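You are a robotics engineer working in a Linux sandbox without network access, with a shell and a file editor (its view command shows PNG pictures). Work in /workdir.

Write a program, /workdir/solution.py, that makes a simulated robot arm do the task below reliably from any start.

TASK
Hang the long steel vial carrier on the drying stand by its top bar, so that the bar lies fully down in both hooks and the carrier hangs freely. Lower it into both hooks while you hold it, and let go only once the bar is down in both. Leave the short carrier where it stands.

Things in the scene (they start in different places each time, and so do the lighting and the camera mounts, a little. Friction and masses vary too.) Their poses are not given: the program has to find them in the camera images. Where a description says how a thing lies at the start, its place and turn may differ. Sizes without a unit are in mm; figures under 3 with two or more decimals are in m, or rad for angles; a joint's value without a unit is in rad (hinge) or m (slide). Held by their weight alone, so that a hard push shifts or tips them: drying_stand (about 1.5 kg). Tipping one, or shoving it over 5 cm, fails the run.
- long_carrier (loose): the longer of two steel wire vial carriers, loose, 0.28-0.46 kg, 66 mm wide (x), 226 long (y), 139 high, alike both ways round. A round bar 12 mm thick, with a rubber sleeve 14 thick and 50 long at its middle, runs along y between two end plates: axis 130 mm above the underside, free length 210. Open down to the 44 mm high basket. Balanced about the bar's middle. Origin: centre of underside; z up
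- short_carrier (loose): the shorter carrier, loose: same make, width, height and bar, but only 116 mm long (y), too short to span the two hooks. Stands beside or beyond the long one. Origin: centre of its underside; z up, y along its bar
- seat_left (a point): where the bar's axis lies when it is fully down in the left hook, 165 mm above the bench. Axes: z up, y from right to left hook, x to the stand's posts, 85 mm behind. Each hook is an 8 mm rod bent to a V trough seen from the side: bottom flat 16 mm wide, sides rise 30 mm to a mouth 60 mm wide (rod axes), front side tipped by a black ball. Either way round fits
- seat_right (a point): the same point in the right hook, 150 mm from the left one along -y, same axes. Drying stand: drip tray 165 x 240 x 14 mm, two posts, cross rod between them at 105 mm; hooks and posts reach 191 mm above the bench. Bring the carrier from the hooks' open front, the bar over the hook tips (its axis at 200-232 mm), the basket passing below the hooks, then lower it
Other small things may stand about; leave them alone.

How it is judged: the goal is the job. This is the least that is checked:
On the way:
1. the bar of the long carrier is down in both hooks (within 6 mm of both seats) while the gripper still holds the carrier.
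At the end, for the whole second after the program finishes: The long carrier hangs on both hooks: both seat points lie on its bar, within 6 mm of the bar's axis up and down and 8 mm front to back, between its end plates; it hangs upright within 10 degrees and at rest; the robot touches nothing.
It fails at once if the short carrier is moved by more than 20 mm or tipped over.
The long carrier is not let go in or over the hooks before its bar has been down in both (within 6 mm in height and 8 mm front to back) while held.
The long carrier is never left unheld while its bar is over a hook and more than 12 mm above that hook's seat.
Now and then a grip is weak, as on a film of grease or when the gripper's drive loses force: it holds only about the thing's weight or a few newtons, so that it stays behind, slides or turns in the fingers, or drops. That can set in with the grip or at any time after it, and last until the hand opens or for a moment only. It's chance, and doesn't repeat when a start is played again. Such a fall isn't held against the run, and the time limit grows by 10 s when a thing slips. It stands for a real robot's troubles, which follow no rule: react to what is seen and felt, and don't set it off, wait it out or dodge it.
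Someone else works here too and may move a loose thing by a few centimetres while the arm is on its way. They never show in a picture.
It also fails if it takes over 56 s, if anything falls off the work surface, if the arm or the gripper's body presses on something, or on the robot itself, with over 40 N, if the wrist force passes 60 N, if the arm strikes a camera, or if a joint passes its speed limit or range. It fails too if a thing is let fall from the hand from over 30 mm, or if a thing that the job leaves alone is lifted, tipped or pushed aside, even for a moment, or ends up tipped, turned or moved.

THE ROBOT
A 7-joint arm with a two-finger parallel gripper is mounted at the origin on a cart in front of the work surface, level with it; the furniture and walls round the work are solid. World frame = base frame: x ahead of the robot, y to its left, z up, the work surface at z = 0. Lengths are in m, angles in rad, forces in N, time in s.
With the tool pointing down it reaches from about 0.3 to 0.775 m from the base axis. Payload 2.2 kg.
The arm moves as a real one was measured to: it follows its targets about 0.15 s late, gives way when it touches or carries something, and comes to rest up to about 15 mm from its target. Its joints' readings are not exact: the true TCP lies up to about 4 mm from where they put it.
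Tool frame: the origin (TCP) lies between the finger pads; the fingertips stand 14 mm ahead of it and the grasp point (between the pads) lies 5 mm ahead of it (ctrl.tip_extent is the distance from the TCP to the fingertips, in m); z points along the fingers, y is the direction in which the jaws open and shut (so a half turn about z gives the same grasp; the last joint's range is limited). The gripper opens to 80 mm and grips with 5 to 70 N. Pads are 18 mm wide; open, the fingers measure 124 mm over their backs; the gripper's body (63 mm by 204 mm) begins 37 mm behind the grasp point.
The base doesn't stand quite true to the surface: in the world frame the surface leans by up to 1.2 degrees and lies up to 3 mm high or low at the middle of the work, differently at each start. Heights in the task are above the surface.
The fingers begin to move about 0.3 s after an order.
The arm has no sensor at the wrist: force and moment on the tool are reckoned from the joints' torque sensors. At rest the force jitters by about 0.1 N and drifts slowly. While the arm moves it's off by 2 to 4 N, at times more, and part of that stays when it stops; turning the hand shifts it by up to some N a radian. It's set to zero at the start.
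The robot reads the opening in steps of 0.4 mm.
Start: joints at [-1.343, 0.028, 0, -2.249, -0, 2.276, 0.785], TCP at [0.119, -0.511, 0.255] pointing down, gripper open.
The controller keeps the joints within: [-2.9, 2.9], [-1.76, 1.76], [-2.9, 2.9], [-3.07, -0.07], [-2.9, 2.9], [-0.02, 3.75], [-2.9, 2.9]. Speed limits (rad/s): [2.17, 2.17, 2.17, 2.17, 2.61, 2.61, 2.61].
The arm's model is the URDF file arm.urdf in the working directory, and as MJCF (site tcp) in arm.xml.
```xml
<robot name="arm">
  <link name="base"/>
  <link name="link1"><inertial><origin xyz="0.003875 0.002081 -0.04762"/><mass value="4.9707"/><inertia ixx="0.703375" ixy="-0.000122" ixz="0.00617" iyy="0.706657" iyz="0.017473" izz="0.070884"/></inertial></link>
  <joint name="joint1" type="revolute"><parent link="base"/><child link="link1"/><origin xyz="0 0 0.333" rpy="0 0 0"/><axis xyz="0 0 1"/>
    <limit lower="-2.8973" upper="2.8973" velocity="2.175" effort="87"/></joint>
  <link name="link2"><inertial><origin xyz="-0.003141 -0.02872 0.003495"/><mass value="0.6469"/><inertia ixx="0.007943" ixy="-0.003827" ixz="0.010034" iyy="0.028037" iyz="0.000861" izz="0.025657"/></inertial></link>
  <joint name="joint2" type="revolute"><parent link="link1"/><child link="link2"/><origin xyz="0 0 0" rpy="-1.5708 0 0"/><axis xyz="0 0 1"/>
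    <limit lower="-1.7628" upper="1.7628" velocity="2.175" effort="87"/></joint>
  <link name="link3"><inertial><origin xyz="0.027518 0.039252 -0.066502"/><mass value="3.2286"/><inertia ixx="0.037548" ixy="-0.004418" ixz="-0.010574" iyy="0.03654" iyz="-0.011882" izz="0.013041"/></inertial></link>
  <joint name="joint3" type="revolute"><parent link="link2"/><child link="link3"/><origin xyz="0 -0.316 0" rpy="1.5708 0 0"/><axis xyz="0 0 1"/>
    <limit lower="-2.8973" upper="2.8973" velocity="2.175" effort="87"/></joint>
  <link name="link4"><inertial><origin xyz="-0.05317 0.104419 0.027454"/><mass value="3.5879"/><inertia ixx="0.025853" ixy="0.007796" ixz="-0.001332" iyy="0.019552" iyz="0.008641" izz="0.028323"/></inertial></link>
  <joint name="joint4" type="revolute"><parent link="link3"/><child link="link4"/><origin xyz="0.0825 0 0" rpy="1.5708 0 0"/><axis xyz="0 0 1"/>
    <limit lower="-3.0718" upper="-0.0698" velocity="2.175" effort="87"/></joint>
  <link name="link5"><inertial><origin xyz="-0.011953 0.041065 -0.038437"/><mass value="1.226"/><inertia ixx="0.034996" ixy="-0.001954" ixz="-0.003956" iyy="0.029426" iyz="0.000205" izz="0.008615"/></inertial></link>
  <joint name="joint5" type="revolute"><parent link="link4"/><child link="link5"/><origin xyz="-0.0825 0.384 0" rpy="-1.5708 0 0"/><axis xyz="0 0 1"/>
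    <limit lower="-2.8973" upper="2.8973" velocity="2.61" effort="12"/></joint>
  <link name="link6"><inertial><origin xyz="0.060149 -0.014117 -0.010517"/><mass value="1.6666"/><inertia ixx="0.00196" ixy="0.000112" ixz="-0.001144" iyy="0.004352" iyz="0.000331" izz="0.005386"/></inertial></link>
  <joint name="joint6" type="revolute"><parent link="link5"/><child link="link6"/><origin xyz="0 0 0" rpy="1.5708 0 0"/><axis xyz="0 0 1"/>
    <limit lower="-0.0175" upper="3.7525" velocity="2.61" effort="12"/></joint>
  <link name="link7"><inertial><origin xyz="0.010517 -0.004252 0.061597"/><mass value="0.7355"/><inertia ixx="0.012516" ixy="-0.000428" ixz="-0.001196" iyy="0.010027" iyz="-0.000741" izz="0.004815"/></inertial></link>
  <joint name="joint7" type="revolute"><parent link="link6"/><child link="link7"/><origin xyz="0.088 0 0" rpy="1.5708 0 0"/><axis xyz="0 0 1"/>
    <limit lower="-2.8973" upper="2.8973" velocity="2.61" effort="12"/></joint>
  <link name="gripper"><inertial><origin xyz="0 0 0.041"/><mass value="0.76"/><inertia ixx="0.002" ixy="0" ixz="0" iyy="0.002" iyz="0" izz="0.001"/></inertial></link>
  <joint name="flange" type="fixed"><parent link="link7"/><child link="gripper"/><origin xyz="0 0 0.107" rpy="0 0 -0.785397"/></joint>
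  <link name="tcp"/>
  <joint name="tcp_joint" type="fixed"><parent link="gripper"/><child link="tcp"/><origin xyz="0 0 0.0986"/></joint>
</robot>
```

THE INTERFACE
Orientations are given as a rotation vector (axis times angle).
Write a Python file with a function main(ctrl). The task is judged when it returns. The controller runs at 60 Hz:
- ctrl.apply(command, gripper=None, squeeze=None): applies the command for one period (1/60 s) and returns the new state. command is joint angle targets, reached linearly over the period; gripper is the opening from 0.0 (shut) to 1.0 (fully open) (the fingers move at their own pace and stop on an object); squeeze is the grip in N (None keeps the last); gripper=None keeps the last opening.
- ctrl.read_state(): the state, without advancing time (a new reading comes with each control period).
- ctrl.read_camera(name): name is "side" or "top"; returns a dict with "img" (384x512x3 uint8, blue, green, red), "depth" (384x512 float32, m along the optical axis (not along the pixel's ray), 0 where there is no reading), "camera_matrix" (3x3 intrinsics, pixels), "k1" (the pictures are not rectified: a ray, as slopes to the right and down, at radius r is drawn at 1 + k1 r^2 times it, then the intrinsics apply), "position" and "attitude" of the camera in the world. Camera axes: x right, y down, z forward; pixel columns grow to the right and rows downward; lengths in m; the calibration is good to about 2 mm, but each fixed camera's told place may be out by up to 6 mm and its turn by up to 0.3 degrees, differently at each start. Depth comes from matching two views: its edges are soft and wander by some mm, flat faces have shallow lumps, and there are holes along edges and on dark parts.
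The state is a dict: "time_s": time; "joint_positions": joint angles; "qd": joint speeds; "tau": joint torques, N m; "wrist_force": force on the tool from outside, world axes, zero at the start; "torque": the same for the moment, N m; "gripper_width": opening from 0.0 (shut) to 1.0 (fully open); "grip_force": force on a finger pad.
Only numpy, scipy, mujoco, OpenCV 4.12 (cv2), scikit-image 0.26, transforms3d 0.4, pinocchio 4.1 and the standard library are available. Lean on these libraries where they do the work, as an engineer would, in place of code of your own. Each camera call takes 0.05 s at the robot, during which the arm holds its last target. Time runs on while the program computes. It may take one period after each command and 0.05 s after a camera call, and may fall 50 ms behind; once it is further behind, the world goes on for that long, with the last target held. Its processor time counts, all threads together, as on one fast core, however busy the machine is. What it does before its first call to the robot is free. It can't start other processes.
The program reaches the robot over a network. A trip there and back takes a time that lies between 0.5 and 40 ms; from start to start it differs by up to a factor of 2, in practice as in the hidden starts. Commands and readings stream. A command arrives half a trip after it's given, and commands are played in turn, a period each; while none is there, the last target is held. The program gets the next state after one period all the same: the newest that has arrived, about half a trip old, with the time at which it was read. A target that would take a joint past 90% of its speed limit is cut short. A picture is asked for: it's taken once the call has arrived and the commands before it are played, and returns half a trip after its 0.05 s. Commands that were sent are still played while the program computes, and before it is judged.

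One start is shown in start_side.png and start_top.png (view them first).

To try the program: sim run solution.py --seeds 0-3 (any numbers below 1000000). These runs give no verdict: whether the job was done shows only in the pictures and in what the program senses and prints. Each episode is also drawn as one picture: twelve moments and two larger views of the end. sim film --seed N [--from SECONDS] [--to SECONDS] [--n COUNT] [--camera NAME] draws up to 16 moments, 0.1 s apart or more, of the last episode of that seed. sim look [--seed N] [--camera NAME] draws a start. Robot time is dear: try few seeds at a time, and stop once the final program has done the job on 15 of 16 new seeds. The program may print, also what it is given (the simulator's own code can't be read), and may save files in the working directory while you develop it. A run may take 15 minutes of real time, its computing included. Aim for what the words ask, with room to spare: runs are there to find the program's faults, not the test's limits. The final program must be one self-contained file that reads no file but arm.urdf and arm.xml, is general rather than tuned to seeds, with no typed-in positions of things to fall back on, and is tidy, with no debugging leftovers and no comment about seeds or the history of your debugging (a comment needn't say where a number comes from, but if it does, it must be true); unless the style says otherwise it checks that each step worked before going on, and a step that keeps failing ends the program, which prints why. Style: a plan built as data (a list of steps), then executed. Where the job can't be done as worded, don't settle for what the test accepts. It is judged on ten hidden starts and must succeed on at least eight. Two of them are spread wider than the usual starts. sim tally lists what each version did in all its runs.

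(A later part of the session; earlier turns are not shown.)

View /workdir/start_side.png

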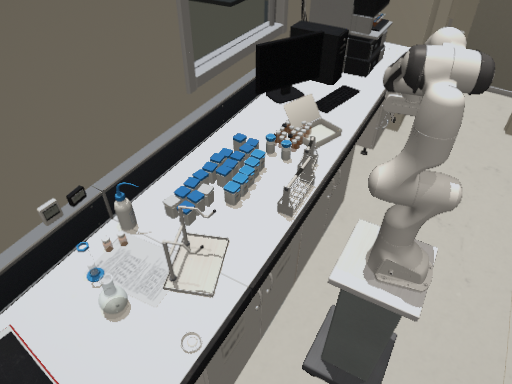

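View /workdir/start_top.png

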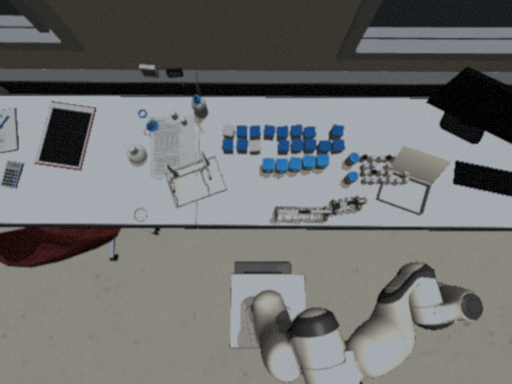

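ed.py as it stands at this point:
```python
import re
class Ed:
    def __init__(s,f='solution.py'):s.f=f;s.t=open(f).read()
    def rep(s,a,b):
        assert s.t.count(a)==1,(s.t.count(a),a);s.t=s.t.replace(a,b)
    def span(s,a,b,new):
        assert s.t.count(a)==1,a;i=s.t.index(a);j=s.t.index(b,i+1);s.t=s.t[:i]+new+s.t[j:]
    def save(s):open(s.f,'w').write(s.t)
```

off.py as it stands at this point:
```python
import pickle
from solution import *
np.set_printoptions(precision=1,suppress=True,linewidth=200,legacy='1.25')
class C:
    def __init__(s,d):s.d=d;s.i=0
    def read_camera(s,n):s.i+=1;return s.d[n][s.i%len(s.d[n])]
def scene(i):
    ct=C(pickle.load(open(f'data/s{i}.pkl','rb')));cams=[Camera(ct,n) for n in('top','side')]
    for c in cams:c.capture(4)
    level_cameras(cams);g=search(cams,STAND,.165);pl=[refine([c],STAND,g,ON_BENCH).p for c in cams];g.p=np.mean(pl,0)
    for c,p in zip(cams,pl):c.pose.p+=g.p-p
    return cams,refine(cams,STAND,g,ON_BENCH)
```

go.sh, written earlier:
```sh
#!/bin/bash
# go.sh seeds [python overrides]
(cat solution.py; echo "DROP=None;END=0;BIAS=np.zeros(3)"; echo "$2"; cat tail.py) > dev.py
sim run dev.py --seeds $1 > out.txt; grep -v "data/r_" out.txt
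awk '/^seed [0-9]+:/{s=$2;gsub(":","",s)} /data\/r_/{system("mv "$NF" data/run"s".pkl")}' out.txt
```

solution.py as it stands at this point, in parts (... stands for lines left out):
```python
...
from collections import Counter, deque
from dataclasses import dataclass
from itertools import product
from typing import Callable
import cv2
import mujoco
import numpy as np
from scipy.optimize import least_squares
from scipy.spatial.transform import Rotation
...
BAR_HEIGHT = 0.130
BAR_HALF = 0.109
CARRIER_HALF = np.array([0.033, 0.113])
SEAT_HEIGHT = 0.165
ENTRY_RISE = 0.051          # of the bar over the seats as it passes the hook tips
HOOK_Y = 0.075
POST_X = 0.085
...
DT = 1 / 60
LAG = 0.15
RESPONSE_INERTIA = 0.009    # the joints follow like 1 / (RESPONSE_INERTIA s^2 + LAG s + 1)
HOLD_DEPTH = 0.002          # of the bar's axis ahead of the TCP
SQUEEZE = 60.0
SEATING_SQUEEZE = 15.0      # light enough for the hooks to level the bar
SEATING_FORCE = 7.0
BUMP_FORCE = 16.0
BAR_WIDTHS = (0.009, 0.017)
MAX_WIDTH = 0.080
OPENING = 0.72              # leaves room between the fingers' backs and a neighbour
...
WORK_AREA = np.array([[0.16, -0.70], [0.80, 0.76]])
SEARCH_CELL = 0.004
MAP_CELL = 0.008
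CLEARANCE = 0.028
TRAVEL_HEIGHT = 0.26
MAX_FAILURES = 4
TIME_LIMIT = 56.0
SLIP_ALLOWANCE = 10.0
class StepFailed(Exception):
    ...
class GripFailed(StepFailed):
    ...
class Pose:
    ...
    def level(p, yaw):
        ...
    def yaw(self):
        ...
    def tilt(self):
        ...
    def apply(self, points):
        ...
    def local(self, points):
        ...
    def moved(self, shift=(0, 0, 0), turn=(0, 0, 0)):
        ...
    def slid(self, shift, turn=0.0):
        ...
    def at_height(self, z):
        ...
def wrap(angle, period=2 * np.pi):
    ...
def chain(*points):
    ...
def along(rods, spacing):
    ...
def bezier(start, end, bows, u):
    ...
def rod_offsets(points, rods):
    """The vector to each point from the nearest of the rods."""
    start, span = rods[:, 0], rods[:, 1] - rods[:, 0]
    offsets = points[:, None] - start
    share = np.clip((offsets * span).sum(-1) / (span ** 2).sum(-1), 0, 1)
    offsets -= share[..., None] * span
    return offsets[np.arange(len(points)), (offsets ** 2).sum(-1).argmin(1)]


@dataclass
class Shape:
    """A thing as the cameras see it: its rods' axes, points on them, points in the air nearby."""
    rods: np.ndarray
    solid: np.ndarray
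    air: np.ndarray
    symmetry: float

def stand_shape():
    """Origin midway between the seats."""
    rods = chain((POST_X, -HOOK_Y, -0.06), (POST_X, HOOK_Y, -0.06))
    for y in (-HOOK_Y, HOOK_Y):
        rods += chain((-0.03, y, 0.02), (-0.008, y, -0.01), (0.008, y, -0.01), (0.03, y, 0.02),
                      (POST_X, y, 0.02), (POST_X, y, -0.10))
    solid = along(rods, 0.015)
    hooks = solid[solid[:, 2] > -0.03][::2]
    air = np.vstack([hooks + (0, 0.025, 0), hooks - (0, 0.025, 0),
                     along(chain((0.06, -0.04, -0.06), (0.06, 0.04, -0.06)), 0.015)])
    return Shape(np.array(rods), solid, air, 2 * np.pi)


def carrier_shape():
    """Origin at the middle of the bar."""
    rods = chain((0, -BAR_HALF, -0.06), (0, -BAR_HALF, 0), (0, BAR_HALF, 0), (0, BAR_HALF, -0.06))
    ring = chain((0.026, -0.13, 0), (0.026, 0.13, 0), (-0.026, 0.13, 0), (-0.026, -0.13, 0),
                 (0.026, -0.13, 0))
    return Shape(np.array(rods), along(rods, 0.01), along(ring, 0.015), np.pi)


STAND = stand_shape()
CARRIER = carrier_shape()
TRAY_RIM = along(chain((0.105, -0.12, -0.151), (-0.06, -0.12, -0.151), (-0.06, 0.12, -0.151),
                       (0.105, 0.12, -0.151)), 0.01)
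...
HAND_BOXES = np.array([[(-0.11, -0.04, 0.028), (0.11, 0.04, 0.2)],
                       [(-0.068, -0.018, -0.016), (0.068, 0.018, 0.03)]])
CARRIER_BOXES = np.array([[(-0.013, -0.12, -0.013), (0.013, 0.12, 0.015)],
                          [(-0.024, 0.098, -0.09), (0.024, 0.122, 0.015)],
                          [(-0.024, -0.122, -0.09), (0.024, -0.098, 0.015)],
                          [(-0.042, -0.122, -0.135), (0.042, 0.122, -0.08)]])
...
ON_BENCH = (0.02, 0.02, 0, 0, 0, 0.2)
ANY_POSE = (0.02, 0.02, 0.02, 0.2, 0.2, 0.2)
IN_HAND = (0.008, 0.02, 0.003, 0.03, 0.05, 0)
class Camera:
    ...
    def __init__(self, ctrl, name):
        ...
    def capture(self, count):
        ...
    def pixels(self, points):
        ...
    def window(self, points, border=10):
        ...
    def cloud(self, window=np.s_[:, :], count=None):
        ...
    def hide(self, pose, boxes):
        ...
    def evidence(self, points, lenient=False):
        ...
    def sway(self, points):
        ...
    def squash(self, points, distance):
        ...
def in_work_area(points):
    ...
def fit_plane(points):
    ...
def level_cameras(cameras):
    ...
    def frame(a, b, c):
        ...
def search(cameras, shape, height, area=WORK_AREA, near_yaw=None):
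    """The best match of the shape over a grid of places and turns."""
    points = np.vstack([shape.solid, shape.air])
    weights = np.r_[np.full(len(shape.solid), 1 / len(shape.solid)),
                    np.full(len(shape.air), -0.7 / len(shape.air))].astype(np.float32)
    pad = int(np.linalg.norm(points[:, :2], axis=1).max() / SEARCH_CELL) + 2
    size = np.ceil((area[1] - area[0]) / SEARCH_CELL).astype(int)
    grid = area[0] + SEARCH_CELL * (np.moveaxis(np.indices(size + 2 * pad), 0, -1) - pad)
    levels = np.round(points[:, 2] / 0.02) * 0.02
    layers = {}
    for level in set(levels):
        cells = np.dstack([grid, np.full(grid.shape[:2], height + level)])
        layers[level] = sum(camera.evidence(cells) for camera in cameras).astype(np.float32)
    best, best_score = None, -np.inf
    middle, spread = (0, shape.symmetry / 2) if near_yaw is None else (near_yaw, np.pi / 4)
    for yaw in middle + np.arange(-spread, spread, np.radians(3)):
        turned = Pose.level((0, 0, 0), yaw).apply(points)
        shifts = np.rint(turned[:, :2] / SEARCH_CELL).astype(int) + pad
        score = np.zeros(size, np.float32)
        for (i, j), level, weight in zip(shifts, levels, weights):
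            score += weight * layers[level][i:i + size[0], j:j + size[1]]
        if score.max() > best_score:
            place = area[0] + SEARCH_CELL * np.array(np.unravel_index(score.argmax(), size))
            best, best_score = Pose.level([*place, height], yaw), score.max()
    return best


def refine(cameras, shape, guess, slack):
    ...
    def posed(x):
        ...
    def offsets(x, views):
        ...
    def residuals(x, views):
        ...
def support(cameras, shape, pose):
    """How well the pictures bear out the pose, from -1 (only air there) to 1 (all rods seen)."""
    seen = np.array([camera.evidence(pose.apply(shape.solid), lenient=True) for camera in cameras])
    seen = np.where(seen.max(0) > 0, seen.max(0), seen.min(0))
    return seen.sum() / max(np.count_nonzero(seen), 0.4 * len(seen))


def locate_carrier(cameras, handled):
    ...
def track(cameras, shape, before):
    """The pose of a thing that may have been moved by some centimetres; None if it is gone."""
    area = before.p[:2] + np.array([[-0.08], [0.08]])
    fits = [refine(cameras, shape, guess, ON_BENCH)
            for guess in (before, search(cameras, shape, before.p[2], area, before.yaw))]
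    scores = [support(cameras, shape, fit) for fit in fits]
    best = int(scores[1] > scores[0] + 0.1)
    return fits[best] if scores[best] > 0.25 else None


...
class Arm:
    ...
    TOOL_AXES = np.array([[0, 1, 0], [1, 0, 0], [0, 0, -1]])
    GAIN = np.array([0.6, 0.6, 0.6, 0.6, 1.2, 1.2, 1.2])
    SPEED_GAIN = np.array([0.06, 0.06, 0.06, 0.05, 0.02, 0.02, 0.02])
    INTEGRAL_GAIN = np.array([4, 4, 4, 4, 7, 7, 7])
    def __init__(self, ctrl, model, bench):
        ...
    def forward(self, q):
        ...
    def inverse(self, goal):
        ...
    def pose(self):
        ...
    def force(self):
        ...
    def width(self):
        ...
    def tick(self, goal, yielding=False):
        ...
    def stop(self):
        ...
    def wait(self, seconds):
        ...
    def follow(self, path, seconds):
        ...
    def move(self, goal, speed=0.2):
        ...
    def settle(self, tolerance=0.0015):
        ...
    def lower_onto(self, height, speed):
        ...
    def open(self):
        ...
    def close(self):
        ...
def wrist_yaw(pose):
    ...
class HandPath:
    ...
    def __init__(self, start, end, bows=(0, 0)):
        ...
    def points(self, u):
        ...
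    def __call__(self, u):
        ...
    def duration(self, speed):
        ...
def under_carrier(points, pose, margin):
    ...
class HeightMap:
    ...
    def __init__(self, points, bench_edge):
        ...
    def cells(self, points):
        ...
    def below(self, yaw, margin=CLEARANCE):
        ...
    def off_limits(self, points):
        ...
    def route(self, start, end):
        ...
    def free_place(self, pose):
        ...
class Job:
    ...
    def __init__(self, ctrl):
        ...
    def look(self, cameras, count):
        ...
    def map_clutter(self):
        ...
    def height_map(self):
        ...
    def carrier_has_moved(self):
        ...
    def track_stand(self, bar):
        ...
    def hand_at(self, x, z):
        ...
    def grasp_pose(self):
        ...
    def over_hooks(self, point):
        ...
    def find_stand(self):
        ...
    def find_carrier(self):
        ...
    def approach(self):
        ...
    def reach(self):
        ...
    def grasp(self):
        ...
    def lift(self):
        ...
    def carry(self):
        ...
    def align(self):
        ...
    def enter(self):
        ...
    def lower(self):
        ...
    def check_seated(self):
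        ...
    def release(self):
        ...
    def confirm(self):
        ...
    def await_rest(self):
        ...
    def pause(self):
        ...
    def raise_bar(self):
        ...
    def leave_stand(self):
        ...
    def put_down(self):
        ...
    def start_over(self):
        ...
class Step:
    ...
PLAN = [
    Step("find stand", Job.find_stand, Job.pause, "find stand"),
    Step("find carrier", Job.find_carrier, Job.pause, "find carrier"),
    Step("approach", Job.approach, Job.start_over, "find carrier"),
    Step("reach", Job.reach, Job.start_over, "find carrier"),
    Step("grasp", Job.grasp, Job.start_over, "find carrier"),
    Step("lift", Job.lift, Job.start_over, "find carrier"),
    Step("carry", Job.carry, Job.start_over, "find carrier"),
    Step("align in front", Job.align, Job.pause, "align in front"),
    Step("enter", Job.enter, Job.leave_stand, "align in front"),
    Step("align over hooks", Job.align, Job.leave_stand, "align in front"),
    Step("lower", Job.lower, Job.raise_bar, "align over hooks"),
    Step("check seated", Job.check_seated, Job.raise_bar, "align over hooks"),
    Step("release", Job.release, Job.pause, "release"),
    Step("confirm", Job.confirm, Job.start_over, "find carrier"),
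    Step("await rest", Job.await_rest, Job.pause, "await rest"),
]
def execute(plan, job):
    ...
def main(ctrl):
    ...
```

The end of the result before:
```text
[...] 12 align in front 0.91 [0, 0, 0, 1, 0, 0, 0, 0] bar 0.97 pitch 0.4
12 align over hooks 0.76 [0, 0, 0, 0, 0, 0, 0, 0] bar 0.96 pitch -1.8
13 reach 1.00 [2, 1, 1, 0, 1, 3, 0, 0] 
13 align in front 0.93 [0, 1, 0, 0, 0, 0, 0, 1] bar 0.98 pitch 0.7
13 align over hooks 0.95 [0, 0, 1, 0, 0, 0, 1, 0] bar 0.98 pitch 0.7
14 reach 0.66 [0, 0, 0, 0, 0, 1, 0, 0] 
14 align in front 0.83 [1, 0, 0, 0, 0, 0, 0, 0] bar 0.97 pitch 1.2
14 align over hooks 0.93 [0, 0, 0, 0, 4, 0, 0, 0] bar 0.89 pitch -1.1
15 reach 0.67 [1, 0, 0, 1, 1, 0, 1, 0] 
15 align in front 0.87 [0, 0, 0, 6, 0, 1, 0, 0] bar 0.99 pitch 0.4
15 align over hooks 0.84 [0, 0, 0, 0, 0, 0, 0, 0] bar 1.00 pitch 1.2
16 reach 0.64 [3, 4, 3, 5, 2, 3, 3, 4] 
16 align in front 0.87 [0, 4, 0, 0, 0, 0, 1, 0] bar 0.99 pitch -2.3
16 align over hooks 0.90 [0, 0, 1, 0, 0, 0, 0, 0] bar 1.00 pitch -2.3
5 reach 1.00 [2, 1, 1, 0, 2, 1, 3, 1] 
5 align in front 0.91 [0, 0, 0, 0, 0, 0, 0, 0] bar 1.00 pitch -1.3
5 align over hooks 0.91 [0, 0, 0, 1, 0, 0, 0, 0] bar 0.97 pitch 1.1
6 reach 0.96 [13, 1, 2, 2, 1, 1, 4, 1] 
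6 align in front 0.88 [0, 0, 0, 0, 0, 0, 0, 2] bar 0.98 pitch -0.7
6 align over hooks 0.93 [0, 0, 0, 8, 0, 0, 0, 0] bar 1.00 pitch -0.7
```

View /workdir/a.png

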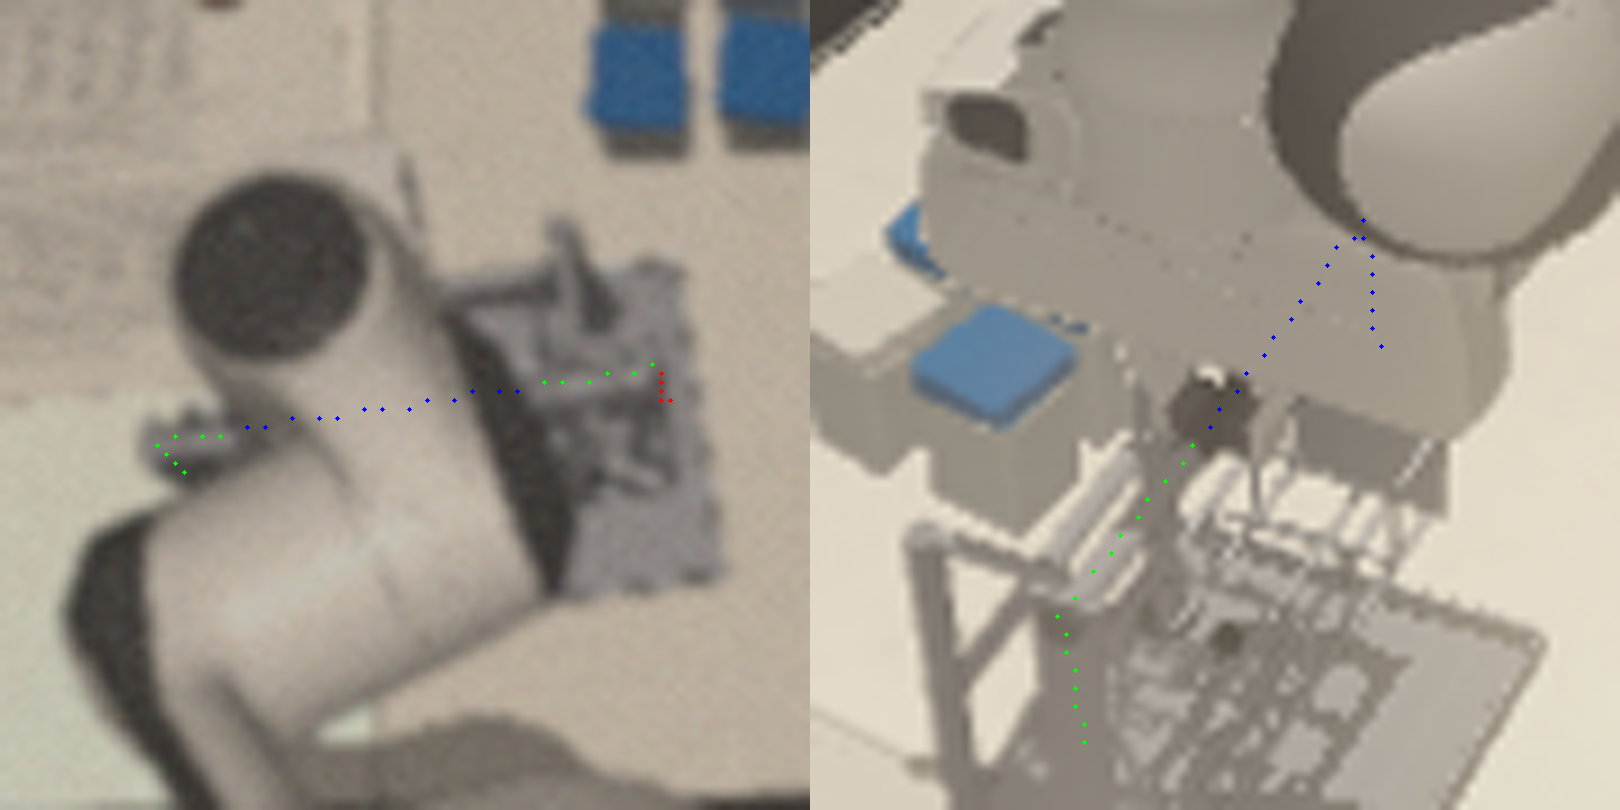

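```bash
cd /workdir; python3 - <<'E'
from ed import Ed
e=Ed()
e.rep("-0.7 / len(shape.air)","-1.2 / len(shape.air)")
e.rep("        layers[level] = sum(camera.evidence(cells) for camera in cameras).astype(np.float32)\n",'''        seen = np.array([camera.evidence(cells) for camera in cameras], np.float32)
        layers[level, "solid"], layers[level, "air"] = seen.clip(-0.6).sum(0), seen.clip(0).sum(0)
''')
e.rep("            score += weight * layers[level][i:",'''            layer = layers[level, "solid" if weight > 0 else "air"]
            score += weight * layer[i:''')
e.rep("(near_yaw, np.pi / 4)","(near_yaw, np.pi / 6)")
e.rep("[[-0.08], [0.08]]","[[-0.065], [0.065]]")
e.rep("    return seen.sum() / max(","    return np.maximum(seen, -shape.visibility).sum() / max(")
e.rep("    air: np.ndarray\n","    visibility: np.ndarray      # per solid point: how much it counts if it is not seen\n    air: np.ndarray\n")
e.rep("solid, air, 2 * np.pi","solid, np.ones(len(solid)), air, 2 * np.pi")
e.rep("    return Shape(np.array(rods), along(rods, 0.01), along(ring, 0.015), np.pi)","    solid = along(rods, 0.01)\n    visibility = np.where(solid[:, 2] < 0, 0.3, 1)\n    return Shape(np.array(rods), solid, visibility, along(ring, 0.015), np.pi)")
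e.rep('"""Origin at the middle of the bar."""','"""Origin at the middle of the bar. The thin end plates give no depth when seen edge on."""')
e.rep("    symmetry: float\n","    symmetry: float             # the turn after which it looks the same\n")
e.rep("scores[best] > 0.25","scores[best] > 0.35")
e.rep("-1 (only air there)","about -1 (only air)")
e.save()
from off import *
for i in range(16):
    cams,S=scene(i);p=locate_carrier(cams,0);q=locate_carrier(cams,1)
    print(i,S.p*1e3,round(np.degrees(S.yaw)),p.p*1e3,q.p*1e3,round(np.degrees(q.tilt)))
E
python3 t3.py | grep -v front; ./go.sh 100-103
```

```text
0 [541.  257.2 165. ] -8 [ 444.4 -162.1  130. ] [ 444.2 -161.6  130. ] 0
1 [508.5 310.4 165. ] 29 [ 417.9 -342.5  130. ] [ 417.9 -342.5  130. ] 0
2 [561.5 291.9 165. ] -33 [ 498.4 -316.9  130. ] [ 498.4 -316.9  130. ] 0
3 [505.4 244.2 165. ] -19 [ 553.8 -269.7  130. ] [ 550.8 -264.7  146.2] 0
4 [590.4 387.2 165. ] 12 [ 489.1 -305.8  130. ] [ 489.1 -305.8  130. ] 0
5 [485.9 424.2 165. ] 10 [ 444.1 -120.4  130. ] [ 444.1 -120.4  130. ] 0
6 [459.1 280.8 165. ] 10 [490.  -32.9 130. ] [490.  -32.9 130. ] 0
7 [577.8 391.8 165. ] 10 [ 417.8 -342.1  130. ] [ 419.  -341.6  126.9] 9
8 [473.6 372.2 165. ] 3 [ 459.6 -116.3  130. ] [ 459.5 -116.4  130. ] 0
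9 [479.8 405.7 165. ] 35 [500.9  -1.7 130. ] [500.9  -1.7 130. ] 0
10 [505.9 275.5 165. ] 8 [ 470.4 -320.8  130. ] [ 470.4 -320.9  130. ] 0
11 [422.4 307.2 165. ] 1 [508.6 -99.5 130. ] [508.6 -99.5 130. ] 0
12 [528.8 364.6 165. ] -25 [ 406.7 -222.7  130. ] [ 406.7 -222.7  130. ] 0
13 [562.4 357.3 165. ] 16 [ 506.  -269.6  130. ] [ 506.1 -269.4  130. ] 0
14 [504.2 420.6 165. ] 29 [541.7  70.  130. ] [541.7  70.  130. ] 0
15 [511.  435.9 165. ] -24 [480.5  42.3 130. ] [480.5  42.3 130. ] 0
10 reach 0.55 [3, 0, 0, 0, 0, 0, 0, 0] 
10 align over hooks 0.89 [0, 1, 1, 0, 0, 0, 0, 0] bar 0.72 pitch 0.1
11 reach 0.61 [72, 80, 76, 80, 69, 1, 5, 1] 
11 align over hooks 0.93 [0, 0, 0, 0, 0, 0, 0, 0] bar 1.00 pitch -1.1
12 reach 0.96 [2, 15, 3, 1, 5, 1, 3, 3] 
12 align over hooks 0.76 [0, 0, 0, 0, 0, 0, 0, 0] bar 0.96 pitch -1.8
13 reach 1.00 [2, 1, 1, 0, 1, 3, 0, 0] 
13 align over hooks 0.95 [0, 0, 1, 0, 0, 0, 1, 0] bar 0.98 pitch 0.7
14 reach 0.73 [0, 0, 0, 0, 0, 1, 0, 0] 
14 align over hooks 0.93 [0, 0, 0, 0, 4, 0, 0, 0] bar 0.89 pitch -1.1
15 reach 0.75 [1, 0, 0, 1, 1, 0, 1, 0] 
15 align over hooks 0.84 [0, 1, 0, 0, 0, 1, 0, 0] bar 1.00 pitch 1.2
16 reach 0.64 [2, 3, 3, 5, 2, 2, 2, 4] 
16 align over hooks 0.90 [0, 0, 1, 0, 0, 0, 0, 0] bar 1.00 pitch -2.3
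5 reach 1.00 [1, 1, 1, 0, 2, 1, 3, 1] 
5 align over hooks 0.91 [0, 0, 0, 1, 0, 0, 0, 0] bar 0.97 pitch 1.1
6 reach 0.96 [13, 0, 0, 1, 0, 0, 4, 1] 
6 align over hooks 0.93 [0, 0, 0, 8, 0, 0, 0, 0] bar 1.00 pitch -0.7
seed 100: ran (28.57 s, 1.65 s of it while the program computed)
  peaks (forces smoothed over 0.04 s; joint_speed as a share of its limit): {'wrist_N': 6.24, 'joint_speed': 0.43}
  printed:
      1.8 find stand   [0.96] [555.  274.9 165. ] -10.3
      2.7 find carrier [1.0] [474.6 -91.7 130. ] -36.0 tilt 0 w57.5 dz 0.0 edge 0.36
      5.4 approach     [1.0, 1.0] 
      8.6 reach        [1.0, 1.0, 1.0, 1.0] 
      9.6 grasp        [] [474.6 -91.7 130. ] -36.0 tilt 0 w12.8 dz 1.0 edge 0.36
     10.6 lift         [] h 0.235
     14.3 align in front [0.96, 0.79, 0.79] inhand [ 0.4 -0.9  1.6] stand [555.  274.9 165. ] -10.3
     17.0 align over hooks [0.97, 0.67, 0.67] inhand [ 0.2 -0.3  2.4] stand [555.  274.9 165. ] -10.3
     20.0 lower        [] push [-1.7  0.   9.6] miss [0.6 0.5 0.5]
     20.7 check seated [0.67, 0.67] 
     23.5 confirm      [0.98] 
     26.7 await rest   [1.27, 0.82, 0.42, 0.03] 
    The long carrier hangs in both hooks.
seed 101: ran (30.32 s, 1.59 s of it while the program computed)
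  peaks (forces smoothed over 0.04 s; joint_speed as a share of its limit): {'wrist_N': 6.42, 'joint_speed': 0.46}
  printed:
      1.7 find stand   [0.97] [525.2 260.  165. ] -21.6
      2.6 find carrier [0.96] [ 470.1 -339.2  130. ] -2.0 tilt 0 w57.5 dz 0.0 edge 0.36
      5.8 approach     [0.98, 0.98] 
      8.8 reach        [1.0, 1.0, 1.0, 1.0] 
      9.8 grasp        [] [ 470.1 -339.2  130. ] -2.0 tilt 0 w12.8 dz 0.5 edge 0.36
     11.6 lift         [] h 0.349
     16.9 align in front [0.96, 0.9, 0.9] inhand [-1.2  4.9  0.2] stand [525.2 260.  165. ] -21.6
     19.5 align over hooks [0.91, 0.65, 0.65] inhand [-0.8  5.4  0.9] stand [525.2 260.  165. ] -21.6
     22.6 lower        [] push [-1.7 -2.   9.3] miss [0.4 0.5 0.6]
     23.3 check seated [0.85, 0.85] 
     26.1 confirm      [0.99] 
     28.5 await rest   [1.04, 0.71, 0.16] 
    The long carrier hangs in both hooks.
seed 102: ran (55.29 s, 2.72 s of it while the program computed)
  peaks (forces smoothed over 0.04 s; joint_speed as a share of its limit): {'wrist_N': 9.41, 'joint_speed': 0.51}; upsets: ['drying_stand was moved 26 mm at 20.7 s']
  printed:
      1.7 find stand   [0.99] [448.7 369.4 165. ] -0.1
      2.6 find carrier [1.0] [ 559.4 -307.9  130. ] 52.3 tilt 0 w57.5 dz 0.0 edge 0.36
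      6.5 approach     [1.0, 1.0] 
     13.2 reach        [1.0, 1.0, 0.9, 0.9, 1.0, 1.0, 1.0, 1.0] 
     14.2 grasp        [] [ 568.8 -305.7  130. ] 58.3 tilt 0 w12.8 dz -1.1 edge 0.36
     16.0 lift         [] h 0.349
     21.8 align in front [0.95, 0.87, 0.87] inhand [ 1.2 11.7  4.9] stand [424.8 377.7 165. ] 0.7
     24.3 align over hooks [0.95, 0.83, 0.86] inhand [-0.8 13.2  7. ] stand [424.8 377.7 165. ] 0.7
     26.8 lower        [] push [-2.1 -3.5 10. ] miss [-0.6  0.5  8. ]
     27.4 check seated [0.87, 0.87] 
    check seated: the bar is not down: 8 mm above the seats, -1 mm across, side force -2 N
     29.4 align over hooks [0.95, 0.84, 0.84] inhand [0.3 9.7 5.2] stand [424.7 377.8 165. ] 0.5
     32.0 lower        [] push [-2.1 -1.6 10. ] miss [0.2 0.5 6.3]
     32.7 check seated [0.9, 0.9] 
    check seated: the bar is not down: 6 mm above the seats, -0 mm across, side force -2 N
     34.6 align over hooks [0.94, 0.86, 0.86] inhand [-0.5  9.3  4.8] stand [425.1 378.4 165. ] 0.2
     37.3 lower        [] push [-1.6 -1.9 10. ] miss [0.  0.2 6.1]
     37.9 check seated [0.87, 0.84] 
    check seated: the bar is not down: 6 mm above the seats, +0 mm across, side force -2 N
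     39.9 align over hooks [1.0, 0.94, 0.94] inhand [0.7 7.4 1.8] stand [425.1 378.7 165. ] -0.0
     42.8 lower        [] push [-2.1 -2.3  9.3] miss [0.2 0.3 3.2]
     43.4 check seated [0.95, 0.95] 
     46.2 confirm      [0.97] 
     53.4 await rest   [3.25, 3.2, 3.03, 2.87, 2.63, 1.99, 1.58, 1.17, 0.53, 0.03] 
    The long carrier hangs in both hooks.
seed 103: ran (28.09 s, 1.93 s of it while the program computed)
  peaks (forces smoothed over 0.04 s; joint_speed as a share of its limit): {'wrist_N': 5.83, 'joint_speed': 0.46}; upsets: ['drying_stand was moved 18 mm at 12.2 s']
  printed:
      1.7 find stand   [0.95] [525.9 276.6 165. ] -17.0
      2.6 find carrier [0.96] [ 526.6 -138.   130. ] 12.7 tilt 0 w57.5 dz 0.0 edge 0.36
      6.0 approach     [0.94, 0.94] 
      8.9 reach        [1.0, 1.0, 0.96, 0.96] 
      9.9 grasp        [] [ 526.6 -138.   130. ] 12.7 tilt 0 w12.8 dz 0.8 edge 0.36
     10.7 lift         [] h 0.186
     14.8 align in front [0.92, 0.86, 0.87] inhand [-1.8 -5.5 -2.3] stand [525.7 258.1 165. ] -16.5
     17.9 align over hooks [0.91, 0.73, 0.73] inhand [-2.5 -1.  -2.3] stand [525.7 258.1 165. ] -16.5
     22.0 lower        [] push [-2.4 -4.4  9.5] miss [ 1.3  1.  -5.2]
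     22.7 check seated [0.91, 0.91] 
     25.4 confirm      [1.0] 
     26.2 await rest   [0.03] 
    The long carrier hangs in both hooks.
seed 100 drawn, picture: /workdir/pics/film_41_100.png
seed 101 drawn, picture: /workdir/pics/film_41_101.png
seed 102 drawn, picture: /workdir/pics/film_41_102.png
seed 103 drawn, picture: /workdir/pics/film_41_103.png
4 run
```

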